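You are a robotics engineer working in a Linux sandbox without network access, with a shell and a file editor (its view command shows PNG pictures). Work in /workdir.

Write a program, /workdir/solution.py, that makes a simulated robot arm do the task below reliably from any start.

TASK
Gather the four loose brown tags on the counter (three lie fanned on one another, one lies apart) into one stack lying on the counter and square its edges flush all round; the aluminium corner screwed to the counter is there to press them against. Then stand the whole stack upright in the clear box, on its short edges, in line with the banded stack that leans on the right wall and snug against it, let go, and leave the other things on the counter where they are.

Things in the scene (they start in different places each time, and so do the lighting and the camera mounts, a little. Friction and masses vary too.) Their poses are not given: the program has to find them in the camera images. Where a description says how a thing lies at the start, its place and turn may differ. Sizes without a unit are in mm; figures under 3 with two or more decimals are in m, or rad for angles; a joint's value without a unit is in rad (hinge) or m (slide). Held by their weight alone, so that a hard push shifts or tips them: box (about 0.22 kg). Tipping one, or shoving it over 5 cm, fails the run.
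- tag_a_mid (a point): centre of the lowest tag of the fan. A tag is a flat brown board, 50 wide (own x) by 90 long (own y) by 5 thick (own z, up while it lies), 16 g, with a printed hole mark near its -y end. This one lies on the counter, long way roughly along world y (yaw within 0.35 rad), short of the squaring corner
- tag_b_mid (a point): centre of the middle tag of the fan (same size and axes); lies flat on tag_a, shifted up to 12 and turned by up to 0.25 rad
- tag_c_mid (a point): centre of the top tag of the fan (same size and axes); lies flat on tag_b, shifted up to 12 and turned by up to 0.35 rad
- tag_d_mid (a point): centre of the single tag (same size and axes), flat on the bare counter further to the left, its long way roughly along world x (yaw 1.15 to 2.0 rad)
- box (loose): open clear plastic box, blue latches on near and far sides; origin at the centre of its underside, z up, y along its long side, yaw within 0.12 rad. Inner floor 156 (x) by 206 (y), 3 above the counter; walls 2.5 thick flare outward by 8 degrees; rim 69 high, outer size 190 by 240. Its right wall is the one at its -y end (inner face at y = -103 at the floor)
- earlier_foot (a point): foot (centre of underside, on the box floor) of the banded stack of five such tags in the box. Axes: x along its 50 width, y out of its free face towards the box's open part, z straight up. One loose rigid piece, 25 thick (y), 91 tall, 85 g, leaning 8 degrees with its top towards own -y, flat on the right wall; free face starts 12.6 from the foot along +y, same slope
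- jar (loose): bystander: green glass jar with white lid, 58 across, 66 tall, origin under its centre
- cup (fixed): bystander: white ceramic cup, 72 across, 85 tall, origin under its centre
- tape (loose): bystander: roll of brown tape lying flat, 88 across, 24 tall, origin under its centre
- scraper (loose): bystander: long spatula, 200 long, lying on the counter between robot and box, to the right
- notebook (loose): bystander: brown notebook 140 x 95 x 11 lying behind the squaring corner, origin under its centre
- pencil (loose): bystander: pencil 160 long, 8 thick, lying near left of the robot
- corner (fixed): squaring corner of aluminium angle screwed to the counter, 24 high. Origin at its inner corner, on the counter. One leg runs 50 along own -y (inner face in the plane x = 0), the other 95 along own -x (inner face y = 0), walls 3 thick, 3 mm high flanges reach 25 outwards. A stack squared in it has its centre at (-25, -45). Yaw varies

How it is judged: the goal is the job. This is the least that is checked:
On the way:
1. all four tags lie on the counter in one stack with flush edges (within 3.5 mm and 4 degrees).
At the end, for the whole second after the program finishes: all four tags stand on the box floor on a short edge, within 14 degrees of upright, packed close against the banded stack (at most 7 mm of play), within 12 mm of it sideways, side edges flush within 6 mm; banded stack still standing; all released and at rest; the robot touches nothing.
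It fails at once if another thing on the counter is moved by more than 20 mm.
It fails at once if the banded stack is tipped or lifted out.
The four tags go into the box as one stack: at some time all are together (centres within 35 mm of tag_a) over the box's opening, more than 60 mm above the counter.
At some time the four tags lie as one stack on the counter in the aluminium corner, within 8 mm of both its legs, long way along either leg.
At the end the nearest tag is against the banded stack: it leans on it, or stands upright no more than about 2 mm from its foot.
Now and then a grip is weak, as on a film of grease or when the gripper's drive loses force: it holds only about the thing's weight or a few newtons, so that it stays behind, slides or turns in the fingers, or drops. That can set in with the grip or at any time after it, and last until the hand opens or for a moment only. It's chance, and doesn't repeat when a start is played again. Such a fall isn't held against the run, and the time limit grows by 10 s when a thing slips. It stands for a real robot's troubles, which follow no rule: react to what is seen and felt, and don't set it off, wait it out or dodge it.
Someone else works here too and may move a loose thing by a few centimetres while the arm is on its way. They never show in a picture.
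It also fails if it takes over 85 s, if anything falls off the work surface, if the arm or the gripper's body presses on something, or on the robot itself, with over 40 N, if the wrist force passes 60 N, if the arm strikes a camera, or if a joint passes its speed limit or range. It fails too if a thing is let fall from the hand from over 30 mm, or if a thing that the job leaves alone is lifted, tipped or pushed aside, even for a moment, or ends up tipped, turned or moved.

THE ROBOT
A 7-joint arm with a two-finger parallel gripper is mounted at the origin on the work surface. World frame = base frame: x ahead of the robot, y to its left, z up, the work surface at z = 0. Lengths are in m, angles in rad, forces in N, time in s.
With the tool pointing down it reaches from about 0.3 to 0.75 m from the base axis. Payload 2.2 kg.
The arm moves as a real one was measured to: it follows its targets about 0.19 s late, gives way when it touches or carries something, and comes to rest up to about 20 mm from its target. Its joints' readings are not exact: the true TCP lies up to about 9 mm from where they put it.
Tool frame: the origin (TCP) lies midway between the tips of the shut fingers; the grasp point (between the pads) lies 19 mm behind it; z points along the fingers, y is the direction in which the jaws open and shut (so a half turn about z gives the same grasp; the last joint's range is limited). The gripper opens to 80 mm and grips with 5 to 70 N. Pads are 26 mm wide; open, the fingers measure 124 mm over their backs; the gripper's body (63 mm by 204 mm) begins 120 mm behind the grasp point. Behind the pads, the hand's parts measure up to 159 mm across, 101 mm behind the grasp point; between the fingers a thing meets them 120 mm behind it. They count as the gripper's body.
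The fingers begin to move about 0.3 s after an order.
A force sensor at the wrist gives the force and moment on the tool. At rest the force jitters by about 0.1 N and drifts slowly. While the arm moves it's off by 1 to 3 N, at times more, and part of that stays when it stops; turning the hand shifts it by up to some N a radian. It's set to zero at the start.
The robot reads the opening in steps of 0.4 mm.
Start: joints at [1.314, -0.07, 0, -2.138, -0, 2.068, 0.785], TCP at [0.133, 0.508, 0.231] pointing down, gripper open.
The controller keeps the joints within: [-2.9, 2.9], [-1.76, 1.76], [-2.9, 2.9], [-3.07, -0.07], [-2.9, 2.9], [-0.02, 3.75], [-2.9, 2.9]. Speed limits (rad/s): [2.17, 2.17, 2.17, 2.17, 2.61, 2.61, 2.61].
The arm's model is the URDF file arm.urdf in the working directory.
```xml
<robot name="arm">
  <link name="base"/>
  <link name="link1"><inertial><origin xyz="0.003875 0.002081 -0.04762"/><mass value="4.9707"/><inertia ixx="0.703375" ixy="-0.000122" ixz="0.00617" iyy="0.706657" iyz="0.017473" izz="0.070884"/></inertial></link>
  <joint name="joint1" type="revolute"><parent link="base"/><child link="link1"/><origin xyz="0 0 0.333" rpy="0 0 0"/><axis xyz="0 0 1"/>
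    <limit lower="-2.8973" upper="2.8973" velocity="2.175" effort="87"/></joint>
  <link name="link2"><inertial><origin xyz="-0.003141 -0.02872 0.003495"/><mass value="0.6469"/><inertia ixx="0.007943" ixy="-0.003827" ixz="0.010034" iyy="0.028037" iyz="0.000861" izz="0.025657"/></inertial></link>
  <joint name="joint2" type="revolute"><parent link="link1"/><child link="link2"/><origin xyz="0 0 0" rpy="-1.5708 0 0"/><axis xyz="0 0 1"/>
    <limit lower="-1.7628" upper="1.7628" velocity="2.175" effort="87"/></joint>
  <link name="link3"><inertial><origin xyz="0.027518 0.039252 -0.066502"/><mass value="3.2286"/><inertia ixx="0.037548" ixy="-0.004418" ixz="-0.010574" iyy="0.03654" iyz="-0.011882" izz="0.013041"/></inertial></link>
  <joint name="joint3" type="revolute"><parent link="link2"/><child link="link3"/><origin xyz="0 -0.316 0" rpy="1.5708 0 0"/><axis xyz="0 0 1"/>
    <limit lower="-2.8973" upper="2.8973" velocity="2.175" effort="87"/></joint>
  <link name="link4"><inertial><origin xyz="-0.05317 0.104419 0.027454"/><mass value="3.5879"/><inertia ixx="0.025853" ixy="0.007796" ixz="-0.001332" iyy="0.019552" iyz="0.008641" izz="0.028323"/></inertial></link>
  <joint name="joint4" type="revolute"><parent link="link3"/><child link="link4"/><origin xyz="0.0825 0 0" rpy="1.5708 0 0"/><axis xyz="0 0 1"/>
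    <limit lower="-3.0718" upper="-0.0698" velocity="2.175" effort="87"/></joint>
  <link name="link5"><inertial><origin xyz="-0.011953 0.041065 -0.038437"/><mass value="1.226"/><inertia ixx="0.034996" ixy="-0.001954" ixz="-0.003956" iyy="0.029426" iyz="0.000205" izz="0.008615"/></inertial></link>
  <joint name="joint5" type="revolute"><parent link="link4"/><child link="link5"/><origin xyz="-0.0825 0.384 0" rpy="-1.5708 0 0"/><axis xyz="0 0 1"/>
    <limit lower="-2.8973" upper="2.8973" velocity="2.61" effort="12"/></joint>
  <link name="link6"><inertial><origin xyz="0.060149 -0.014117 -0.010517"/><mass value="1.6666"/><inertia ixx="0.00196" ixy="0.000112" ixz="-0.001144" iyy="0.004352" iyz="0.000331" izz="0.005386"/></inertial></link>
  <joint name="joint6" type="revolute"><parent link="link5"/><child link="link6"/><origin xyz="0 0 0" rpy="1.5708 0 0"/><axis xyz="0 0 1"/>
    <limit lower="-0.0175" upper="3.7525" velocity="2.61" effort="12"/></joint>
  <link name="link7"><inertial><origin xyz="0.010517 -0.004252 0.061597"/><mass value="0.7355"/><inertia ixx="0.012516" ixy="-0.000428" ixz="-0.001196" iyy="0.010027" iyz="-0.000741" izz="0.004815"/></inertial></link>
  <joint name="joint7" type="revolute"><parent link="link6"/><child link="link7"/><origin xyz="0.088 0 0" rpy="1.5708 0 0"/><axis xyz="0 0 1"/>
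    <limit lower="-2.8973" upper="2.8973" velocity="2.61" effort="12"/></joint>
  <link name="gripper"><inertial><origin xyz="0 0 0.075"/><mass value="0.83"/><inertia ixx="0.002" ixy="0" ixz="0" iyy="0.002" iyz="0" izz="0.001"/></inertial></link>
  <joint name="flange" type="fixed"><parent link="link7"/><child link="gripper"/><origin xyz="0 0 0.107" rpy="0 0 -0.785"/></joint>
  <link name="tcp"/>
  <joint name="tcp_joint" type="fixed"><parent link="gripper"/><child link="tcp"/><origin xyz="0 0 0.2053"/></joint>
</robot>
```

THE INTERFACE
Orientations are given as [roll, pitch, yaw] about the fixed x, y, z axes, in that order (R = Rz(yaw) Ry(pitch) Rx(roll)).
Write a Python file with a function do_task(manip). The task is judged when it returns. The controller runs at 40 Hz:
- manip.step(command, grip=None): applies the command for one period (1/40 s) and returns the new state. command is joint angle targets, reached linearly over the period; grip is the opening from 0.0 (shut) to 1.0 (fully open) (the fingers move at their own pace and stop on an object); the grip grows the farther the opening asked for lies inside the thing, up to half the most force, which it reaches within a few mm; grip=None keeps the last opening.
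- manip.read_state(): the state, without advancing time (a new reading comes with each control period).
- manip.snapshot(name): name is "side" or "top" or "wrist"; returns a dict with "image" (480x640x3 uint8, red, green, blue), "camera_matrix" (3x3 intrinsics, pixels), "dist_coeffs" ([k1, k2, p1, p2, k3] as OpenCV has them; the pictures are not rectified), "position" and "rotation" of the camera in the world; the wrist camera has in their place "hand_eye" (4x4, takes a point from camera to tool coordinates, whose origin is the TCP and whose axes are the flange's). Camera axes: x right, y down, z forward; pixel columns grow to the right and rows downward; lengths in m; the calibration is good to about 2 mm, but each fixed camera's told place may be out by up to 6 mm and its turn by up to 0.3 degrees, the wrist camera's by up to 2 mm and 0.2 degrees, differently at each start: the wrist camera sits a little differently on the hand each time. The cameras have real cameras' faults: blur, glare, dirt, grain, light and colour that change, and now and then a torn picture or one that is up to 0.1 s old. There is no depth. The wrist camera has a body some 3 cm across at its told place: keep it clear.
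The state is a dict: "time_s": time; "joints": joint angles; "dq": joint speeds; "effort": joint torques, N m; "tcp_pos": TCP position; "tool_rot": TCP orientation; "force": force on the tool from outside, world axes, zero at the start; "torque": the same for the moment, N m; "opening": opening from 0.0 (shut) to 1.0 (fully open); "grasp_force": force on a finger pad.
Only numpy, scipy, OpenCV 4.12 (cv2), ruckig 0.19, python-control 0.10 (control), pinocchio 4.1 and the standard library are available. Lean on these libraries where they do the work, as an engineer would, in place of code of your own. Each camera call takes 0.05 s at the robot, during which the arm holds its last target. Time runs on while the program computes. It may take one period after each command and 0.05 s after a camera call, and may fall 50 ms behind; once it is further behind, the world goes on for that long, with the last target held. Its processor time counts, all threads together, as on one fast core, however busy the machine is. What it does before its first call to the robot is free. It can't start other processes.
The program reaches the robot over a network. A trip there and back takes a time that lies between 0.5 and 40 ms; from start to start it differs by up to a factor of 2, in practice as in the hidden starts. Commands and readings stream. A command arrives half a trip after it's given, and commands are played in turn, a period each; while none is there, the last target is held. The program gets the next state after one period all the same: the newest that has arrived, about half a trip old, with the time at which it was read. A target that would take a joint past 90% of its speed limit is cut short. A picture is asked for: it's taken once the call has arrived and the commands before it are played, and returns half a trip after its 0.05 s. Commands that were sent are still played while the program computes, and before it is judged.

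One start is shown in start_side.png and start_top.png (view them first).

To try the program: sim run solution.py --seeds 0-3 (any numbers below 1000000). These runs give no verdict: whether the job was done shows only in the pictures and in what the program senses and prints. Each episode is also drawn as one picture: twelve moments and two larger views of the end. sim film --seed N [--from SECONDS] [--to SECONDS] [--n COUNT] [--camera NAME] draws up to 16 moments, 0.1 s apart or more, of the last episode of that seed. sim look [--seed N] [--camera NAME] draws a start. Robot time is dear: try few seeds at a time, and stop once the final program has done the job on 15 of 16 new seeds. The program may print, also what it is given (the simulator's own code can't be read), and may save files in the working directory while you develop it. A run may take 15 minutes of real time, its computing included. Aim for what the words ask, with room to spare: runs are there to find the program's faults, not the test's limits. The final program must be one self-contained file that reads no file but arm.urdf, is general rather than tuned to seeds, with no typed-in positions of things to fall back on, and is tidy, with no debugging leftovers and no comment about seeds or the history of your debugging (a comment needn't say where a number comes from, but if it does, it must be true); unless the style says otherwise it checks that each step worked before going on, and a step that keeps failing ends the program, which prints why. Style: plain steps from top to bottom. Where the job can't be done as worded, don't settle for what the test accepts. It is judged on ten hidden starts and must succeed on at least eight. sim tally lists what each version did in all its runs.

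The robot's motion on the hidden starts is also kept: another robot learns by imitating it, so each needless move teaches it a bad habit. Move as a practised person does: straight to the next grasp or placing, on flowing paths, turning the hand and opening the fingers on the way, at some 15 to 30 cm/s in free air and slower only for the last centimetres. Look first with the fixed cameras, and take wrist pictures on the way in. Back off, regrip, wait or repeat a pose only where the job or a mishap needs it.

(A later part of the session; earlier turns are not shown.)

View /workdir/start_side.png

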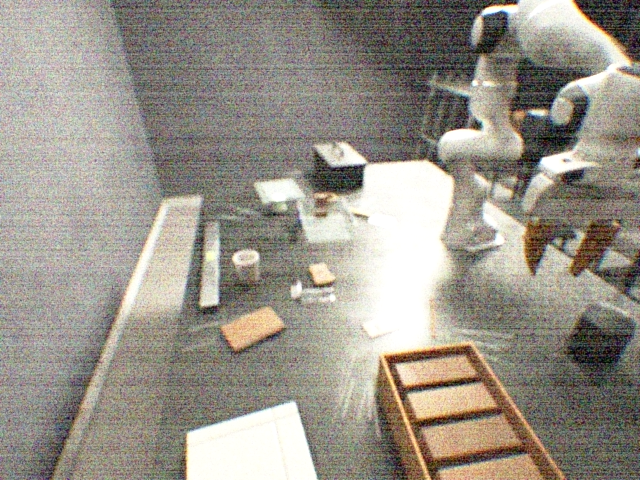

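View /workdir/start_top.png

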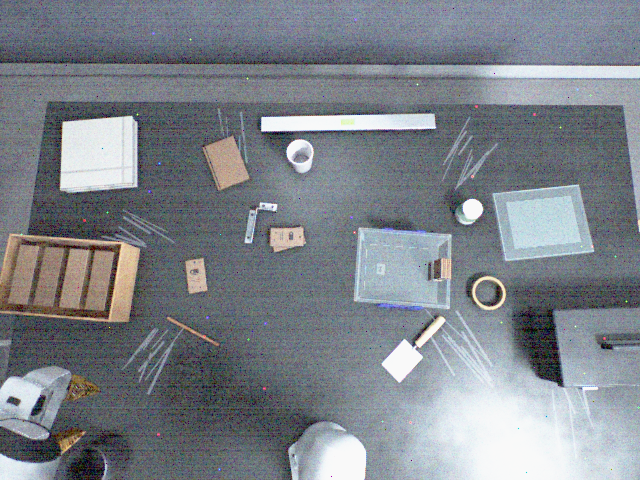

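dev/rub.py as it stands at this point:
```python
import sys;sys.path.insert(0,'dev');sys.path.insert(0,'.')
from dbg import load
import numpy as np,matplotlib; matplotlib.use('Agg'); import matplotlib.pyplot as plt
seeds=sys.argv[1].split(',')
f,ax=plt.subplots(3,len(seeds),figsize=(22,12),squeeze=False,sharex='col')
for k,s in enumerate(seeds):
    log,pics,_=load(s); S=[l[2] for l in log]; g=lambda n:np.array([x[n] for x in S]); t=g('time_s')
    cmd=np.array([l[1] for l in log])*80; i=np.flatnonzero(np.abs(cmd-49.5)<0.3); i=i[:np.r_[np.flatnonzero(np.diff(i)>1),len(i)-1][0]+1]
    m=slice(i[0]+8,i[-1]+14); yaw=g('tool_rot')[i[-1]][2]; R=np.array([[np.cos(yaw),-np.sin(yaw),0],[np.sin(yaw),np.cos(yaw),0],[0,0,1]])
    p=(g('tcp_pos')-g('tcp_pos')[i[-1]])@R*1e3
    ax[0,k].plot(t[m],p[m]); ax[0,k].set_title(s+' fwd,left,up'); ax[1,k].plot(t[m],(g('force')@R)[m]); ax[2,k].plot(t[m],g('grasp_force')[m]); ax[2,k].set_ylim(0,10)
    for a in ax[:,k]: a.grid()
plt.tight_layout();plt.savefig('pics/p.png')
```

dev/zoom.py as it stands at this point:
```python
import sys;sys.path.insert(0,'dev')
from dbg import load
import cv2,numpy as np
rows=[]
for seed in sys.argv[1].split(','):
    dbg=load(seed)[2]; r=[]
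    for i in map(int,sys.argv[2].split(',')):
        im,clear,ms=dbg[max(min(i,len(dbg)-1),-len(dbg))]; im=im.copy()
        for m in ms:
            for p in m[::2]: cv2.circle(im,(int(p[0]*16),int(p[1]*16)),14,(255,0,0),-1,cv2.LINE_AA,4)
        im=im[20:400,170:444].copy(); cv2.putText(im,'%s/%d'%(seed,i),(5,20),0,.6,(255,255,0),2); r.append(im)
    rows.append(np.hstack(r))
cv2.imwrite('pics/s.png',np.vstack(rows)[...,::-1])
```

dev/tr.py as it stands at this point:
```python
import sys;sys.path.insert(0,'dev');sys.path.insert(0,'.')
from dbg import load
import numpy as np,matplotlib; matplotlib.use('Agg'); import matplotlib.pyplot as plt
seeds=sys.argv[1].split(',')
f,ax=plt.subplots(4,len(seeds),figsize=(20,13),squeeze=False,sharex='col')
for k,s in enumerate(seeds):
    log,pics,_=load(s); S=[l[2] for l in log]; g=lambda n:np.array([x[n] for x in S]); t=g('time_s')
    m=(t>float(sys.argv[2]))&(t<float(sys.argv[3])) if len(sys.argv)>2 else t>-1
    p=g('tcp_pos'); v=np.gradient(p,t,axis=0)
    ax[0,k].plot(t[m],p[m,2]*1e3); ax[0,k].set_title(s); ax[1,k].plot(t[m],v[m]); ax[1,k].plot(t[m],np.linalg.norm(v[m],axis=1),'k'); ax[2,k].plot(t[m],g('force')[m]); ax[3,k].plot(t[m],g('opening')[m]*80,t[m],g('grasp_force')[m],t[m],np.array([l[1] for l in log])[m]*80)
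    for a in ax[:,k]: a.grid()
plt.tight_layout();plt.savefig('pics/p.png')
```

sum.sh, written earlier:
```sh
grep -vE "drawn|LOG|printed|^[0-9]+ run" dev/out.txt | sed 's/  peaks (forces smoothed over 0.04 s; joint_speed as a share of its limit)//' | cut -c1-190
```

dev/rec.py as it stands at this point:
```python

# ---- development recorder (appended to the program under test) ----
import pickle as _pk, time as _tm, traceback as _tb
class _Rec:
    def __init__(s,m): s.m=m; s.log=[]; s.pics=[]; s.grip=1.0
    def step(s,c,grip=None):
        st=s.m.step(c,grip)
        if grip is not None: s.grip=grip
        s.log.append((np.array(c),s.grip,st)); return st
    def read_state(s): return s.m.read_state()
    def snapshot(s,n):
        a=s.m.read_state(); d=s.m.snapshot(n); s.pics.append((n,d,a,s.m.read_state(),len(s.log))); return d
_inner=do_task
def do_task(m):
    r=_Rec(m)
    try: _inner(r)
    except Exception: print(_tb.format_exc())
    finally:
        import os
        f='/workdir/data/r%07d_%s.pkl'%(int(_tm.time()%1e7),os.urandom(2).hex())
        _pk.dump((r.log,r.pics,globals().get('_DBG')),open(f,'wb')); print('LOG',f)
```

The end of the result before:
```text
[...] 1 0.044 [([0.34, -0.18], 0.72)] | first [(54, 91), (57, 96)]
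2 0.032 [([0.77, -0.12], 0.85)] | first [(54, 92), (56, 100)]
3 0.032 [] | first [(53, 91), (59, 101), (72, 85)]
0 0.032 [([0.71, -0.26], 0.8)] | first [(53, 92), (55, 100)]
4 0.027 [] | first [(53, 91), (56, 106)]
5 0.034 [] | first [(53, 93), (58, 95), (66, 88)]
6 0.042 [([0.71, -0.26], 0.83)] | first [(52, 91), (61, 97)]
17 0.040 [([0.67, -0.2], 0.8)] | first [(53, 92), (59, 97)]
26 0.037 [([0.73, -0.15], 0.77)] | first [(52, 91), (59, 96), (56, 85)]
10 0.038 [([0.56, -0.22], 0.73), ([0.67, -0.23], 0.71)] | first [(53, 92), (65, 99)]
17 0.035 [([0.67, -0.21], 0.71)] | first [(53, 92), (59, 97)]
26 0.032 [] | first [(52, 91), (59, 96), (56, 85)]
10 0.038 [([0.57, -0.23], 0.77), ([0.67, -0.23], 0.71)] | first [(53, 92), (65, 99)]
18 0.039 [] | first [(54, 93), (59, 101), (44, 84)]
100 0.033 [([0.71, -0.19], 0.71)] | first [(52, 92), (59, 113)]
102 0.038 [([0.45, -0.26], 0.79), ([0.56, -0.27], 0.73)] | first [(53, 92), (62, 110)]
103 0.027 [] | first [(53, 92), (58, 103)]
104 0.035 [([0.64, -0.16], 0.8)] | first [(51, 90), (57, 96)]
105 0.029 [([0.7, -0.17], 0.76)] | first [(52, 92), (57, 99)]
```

```bash
cd /workdir && cat > dev/go.sh <<'EOF'
#!/bin/bash
cd /workdir; cat ${2:-solution.py} dev/rec.py > dev/run.py; echo "$3" >> dev/run.py; sim run dev/run.py --seeds $1 > dev/out.txt; cat dev/out.txt
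grep -E '^seed [0-9]+:|LOG' dev/out.txt | awk '/^seed/{s=$2} /LOG/{print s,$2}' | tr -d : >> data/index.txt
EOF
python3 - <<'EOF'
s=open('/workdir/dev/rec.py').read()
s=s.replace('''        st=s.m.step(c,grip)
''','''        g=grip
        if _EMU and grip is not None:
            now=s.m.read_state()['time_s']
            if abs(grip-.5)<1e-6 and abs(s.grip-.5)>1e-6:
                s.n+=1; tilted=abs(s.m.read_state()['tool_rot'][1])>.3
                if s.t0 is None and (_EMU[0]=='stack' and tilted or _EMU[0]==s.n): s.t0=now
            if s.t0 is not None and s.t0>0:
                if abs(grip-.5)>1e-6: s.t0=-1
                elif _EMU[1]<now-s.t0<_EMU[1]+_EMU[2]: g=_EMU[3]/80
        st=s.m.step(c,g)
''').replace("s.grip=1.0","s.grip=1.0; s.n=0; s.t0=None")+"_EMU=None\n"
open('/workdir/dev/rec.py','w').write(s)
EOF
dev/go.sh 104,26,103 dev/main.py >/dev/null; bash dev/sum.sh | grep -E "seed|: \{|pressed|rubbed|pushed|At |end|stands|Trace|Error"; python3 dev/rub.py 104,26,103; python3 dev/zoom.py 104,26,103 -7,-6,-5,-4,-2
```

View /workdir/pics/s.png

View /workdir/pics/p.png

```text
seed 104: ran (26.56 s, 0.14 s of it while the program computed)
: {'wrist_N': 7.05, 'joint_speed': 0.84}
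    12.28 pushed True 0.0001
    14.39 pressed [-26.7, -74.2, 0.2] [-0.9, -6.5, 0.5] 0.0495 4.0648
    16.39 rubbed 0.002 [-34.3, -69.0, 1.6] 2.3836
    17.24 pressed [-25.2, -68.2, 0.3] [-0.4, -2.7, 0.4] 0.0495 1.8671
    25.07 end [0.1, 0.3, -0.0] 0.0591 0.995
    The stack stands in the box.
seed 26: ran (28.64 s, 0.09 s of it while the program computed)
: {'wrist_N': 7.72, 'joint_speed': 0.78}
    12.34 pushed True -0.0
    14.45 pressed [-69.7, -73.8, 0.2] [-1.1, -7.8, 0.2] 0.0495 4.6667
    15.93 rubbed -0.012 [-71.2, -69.3, 0.8] 2.3493
    16.77 pressed [-67.9, -68.8, 1.0] [0.1, -3.1, -0.3] 0.0495 2.2959
    27.22 end [0.0, 1.2, 0.0] 0.0279 0.989
    The stack stands in the box.
seed 103: ran (40.17 s, 1.04 s of it while the program computed)
: {'wrist_N': 7.34, 'joint_speed': 0.45}; upsets: ['tag_d was moved 18 mm at 1.4 s']
    At 4.7 s: the grip went weak.
    At 13.3 s: the fingers did not close on the tags' sides.
    At 20.7 s: the fingers did not close on the tags' sides.
    At 28.2 s: the fingers did not close on the tags' sides.
    At 35.6 s: the fingers did not close on the tags' sides.
```

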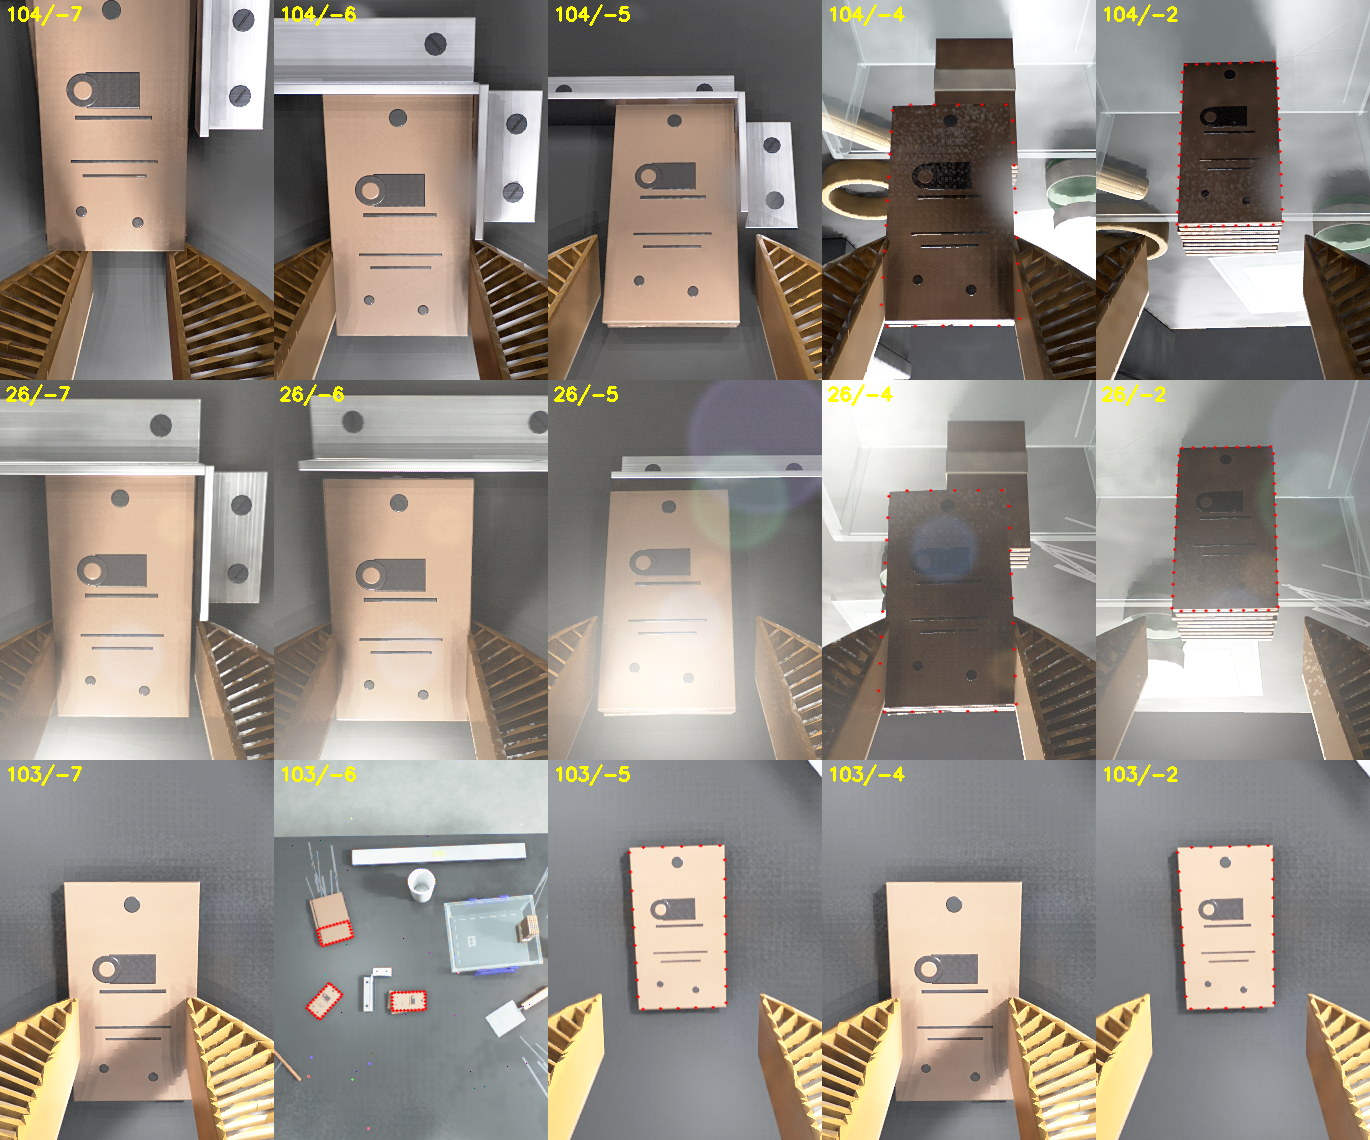

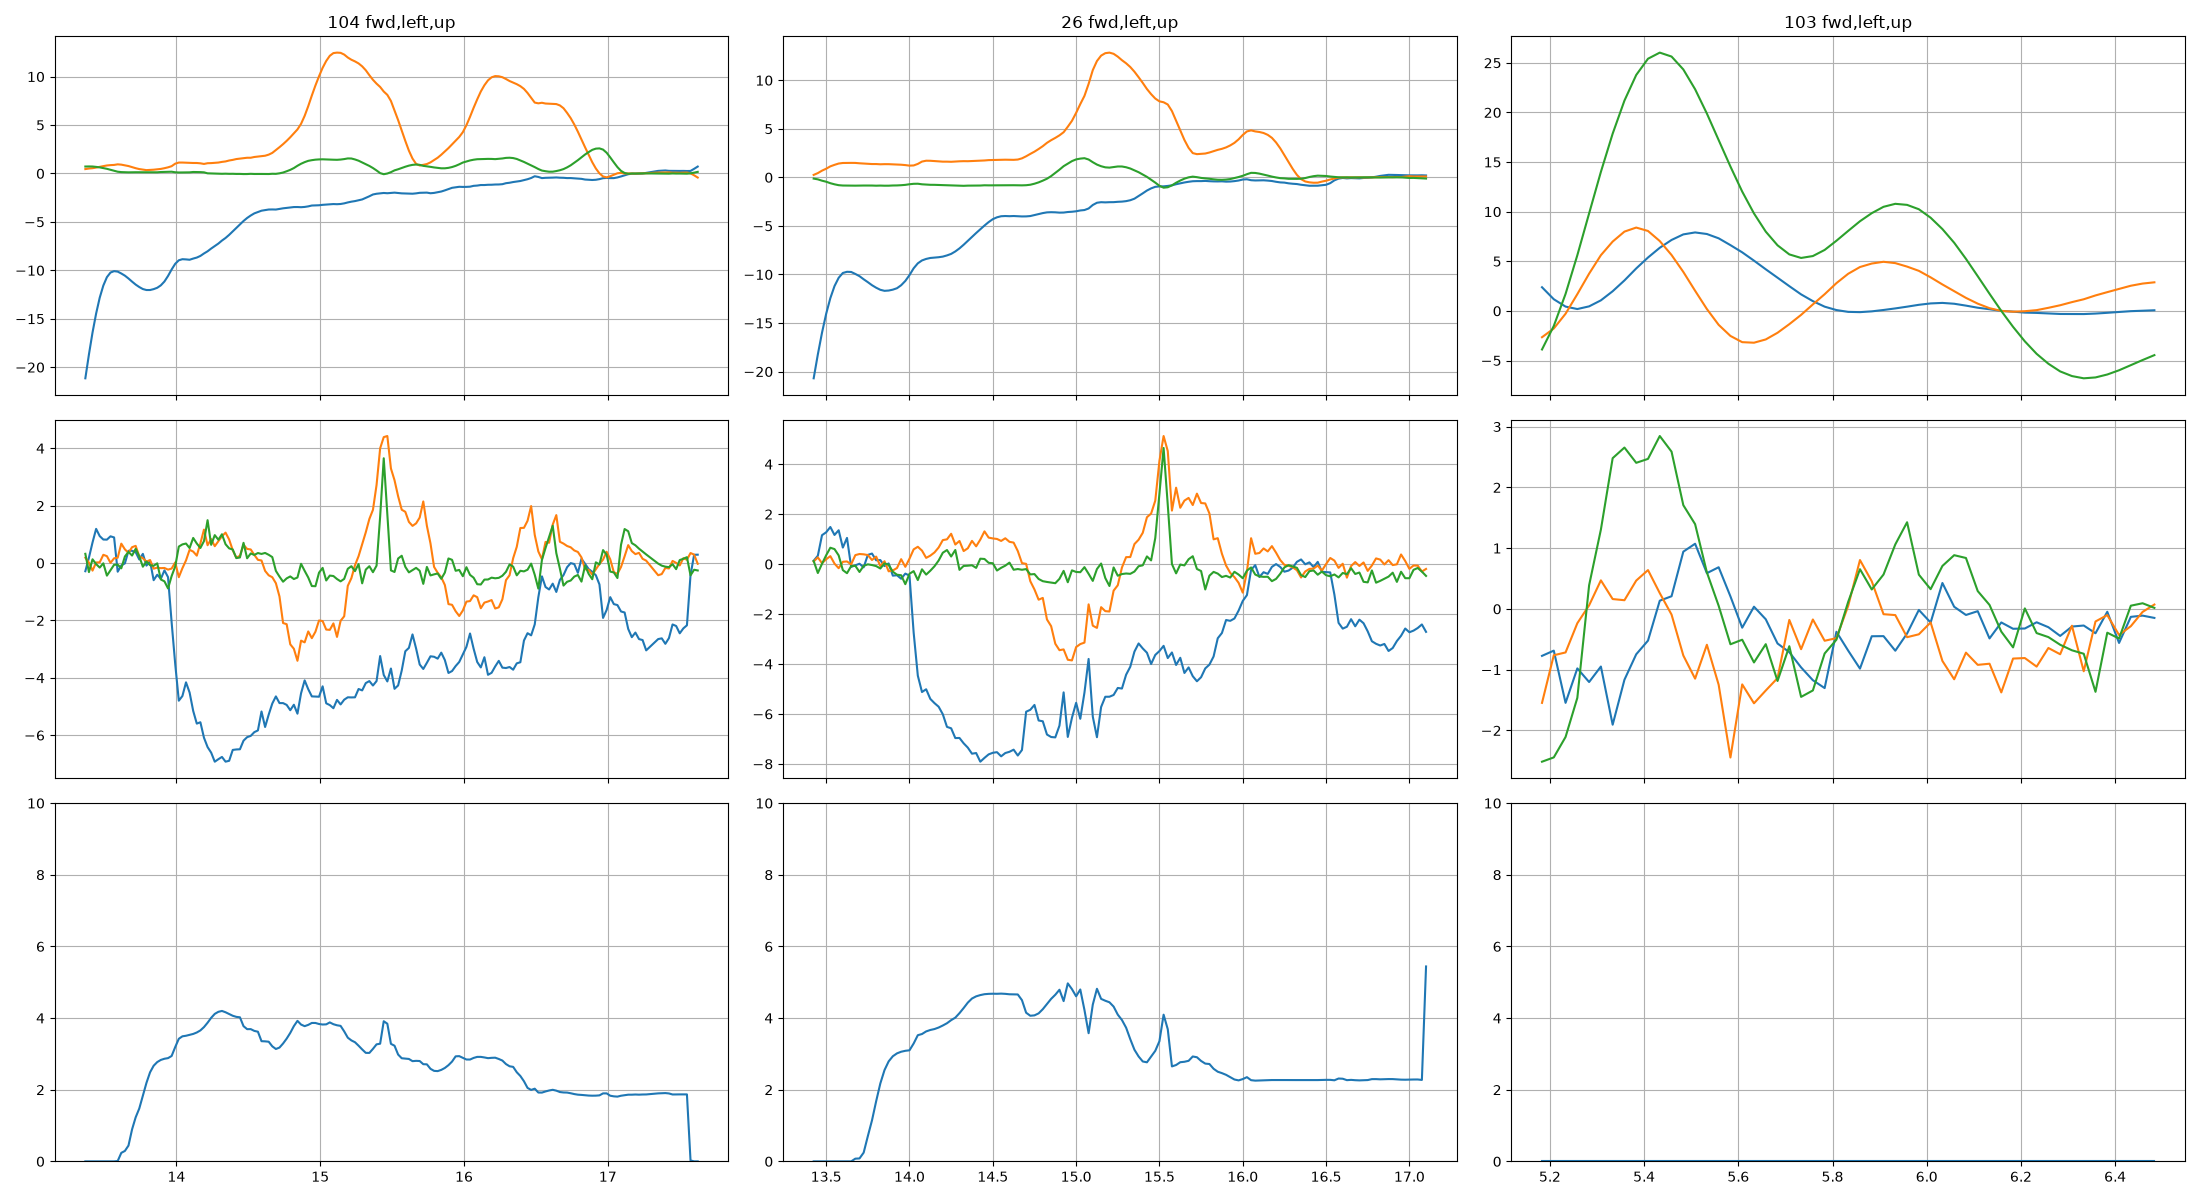

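```bash
cd /workdir && bash dev/sum.sh | sed -n '/seed 103/,$p'; python3 dev/tr.py 103 3 15
```

View /workdir/pics/p.png

```text
seed 103: ran (40.17 s, 1.04 s of it while the program computed)
: {'wrist_N': 7.34, 'joint_speed': 0.45}; upsets: ['tag_d was moved 18 mm at 1.4 s']
    0.00 survey [458.5, 34.4, 10.0, 1618.6, 0.0] 0.0714 0.0764 line -0.025 [463.0, 300.0, 10.0, 2392.0, True, 1.0, 53, 92] [528.8, 149.7, 0.0, 6.9] [640.6, -254.1, 3.0, 85.2]
    2.31 tag [471.3, 278.4, 6.9, -720.4] 0.9979 top-wrist [7.8, -21.9, 1.9, 29.0]
    2.80 tag [470.8, 277.6, 10.1, -723.3] 0.9964 top-wrist [-0.5, -0.8, 3.1, -2.8]
    4.47 gripped [460.9, 286.1, 4.2, -725.3, -0.4] vis 0.0059 1 0.0464 35.0116 [458.9, 34.6, 10.0, 1637.4, 0.0]
    At 4.7 s: the grip went weak.
    4.96 put back 0.0263 0.04 0.0
    9.18 survey [458.4, 34.6, 10.0, 1616.4, 0.0] 0.0714 0.0759 line -0.025 [462.0, 281.0, 10.0, 2406.0, True, 1.0, 52, 92] [528.8, 149.7, 0.0, 6.9] [640.3, -254.2, 3.0, 85.3]
    11.67 tag [469.8, 276.7, 9.0, -710.3] 0.9976 top-wrist [7.7, -4.4, 4.0, 24.9]
    At 13.3 s: the fingers did not close on the tags' sides.
    16.57 survey [458.5, 34.1, 10.0, 1625.2, 0.0] 0.0716 0.0765 line -0.025 [462.0, 281.0, 10.0, 2406.0, True, 1.0, 53, 92] [528.8, 149.7, 0.0, 6.9] [640.3, -254.1, 3.0, 85.4]
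    19.05 tag [469.8, 276.7, 9.0, -710.6] 0.9976 top-wrist [7.7, -4.4, 4.0, 24.8]
    At 20.7 s: the fingers did not close on the tags' sides.
    23.98 survey [458.4, 34.7, 10.0, 1629.7, 0.0] 0.0718 0.0758 line -0.025 [462.0, 281.0, 10.0, 2405.0, True, 1.0, 53, 92] [528.8, 149.7, 0.0, 6.9] [640.4, -254.1, 3.0, 85.2]
    26.50 tag [469.8, 276.7, 9.0, -711.1] 0.9976 top-wrist [7.7, -4.4, 4.0, 25.1]
    At 28.2 s: the fingers did not close on the tags' sides.
    31.40 survey [458.4, 34.9, 10.0, 1625.0, 0.0] 0.0716 0.0755 line -0.025 [462.0, 281.0, 10.0, 2407.0, True, 1.0, 53, 92] [528.8, 149.7, 0.0, 6.9] [640.3, -254.2, 3.0, 85.4]
    33.96 tag [469.9, 276.8, 8.8, -711.5] 0.9978 top-wrist [7.7, -4.3, 3.8, 23.2]
    At 35.6 s: the fingers did not close on the tags' sides.
    Gave up after 5 attempts.
```

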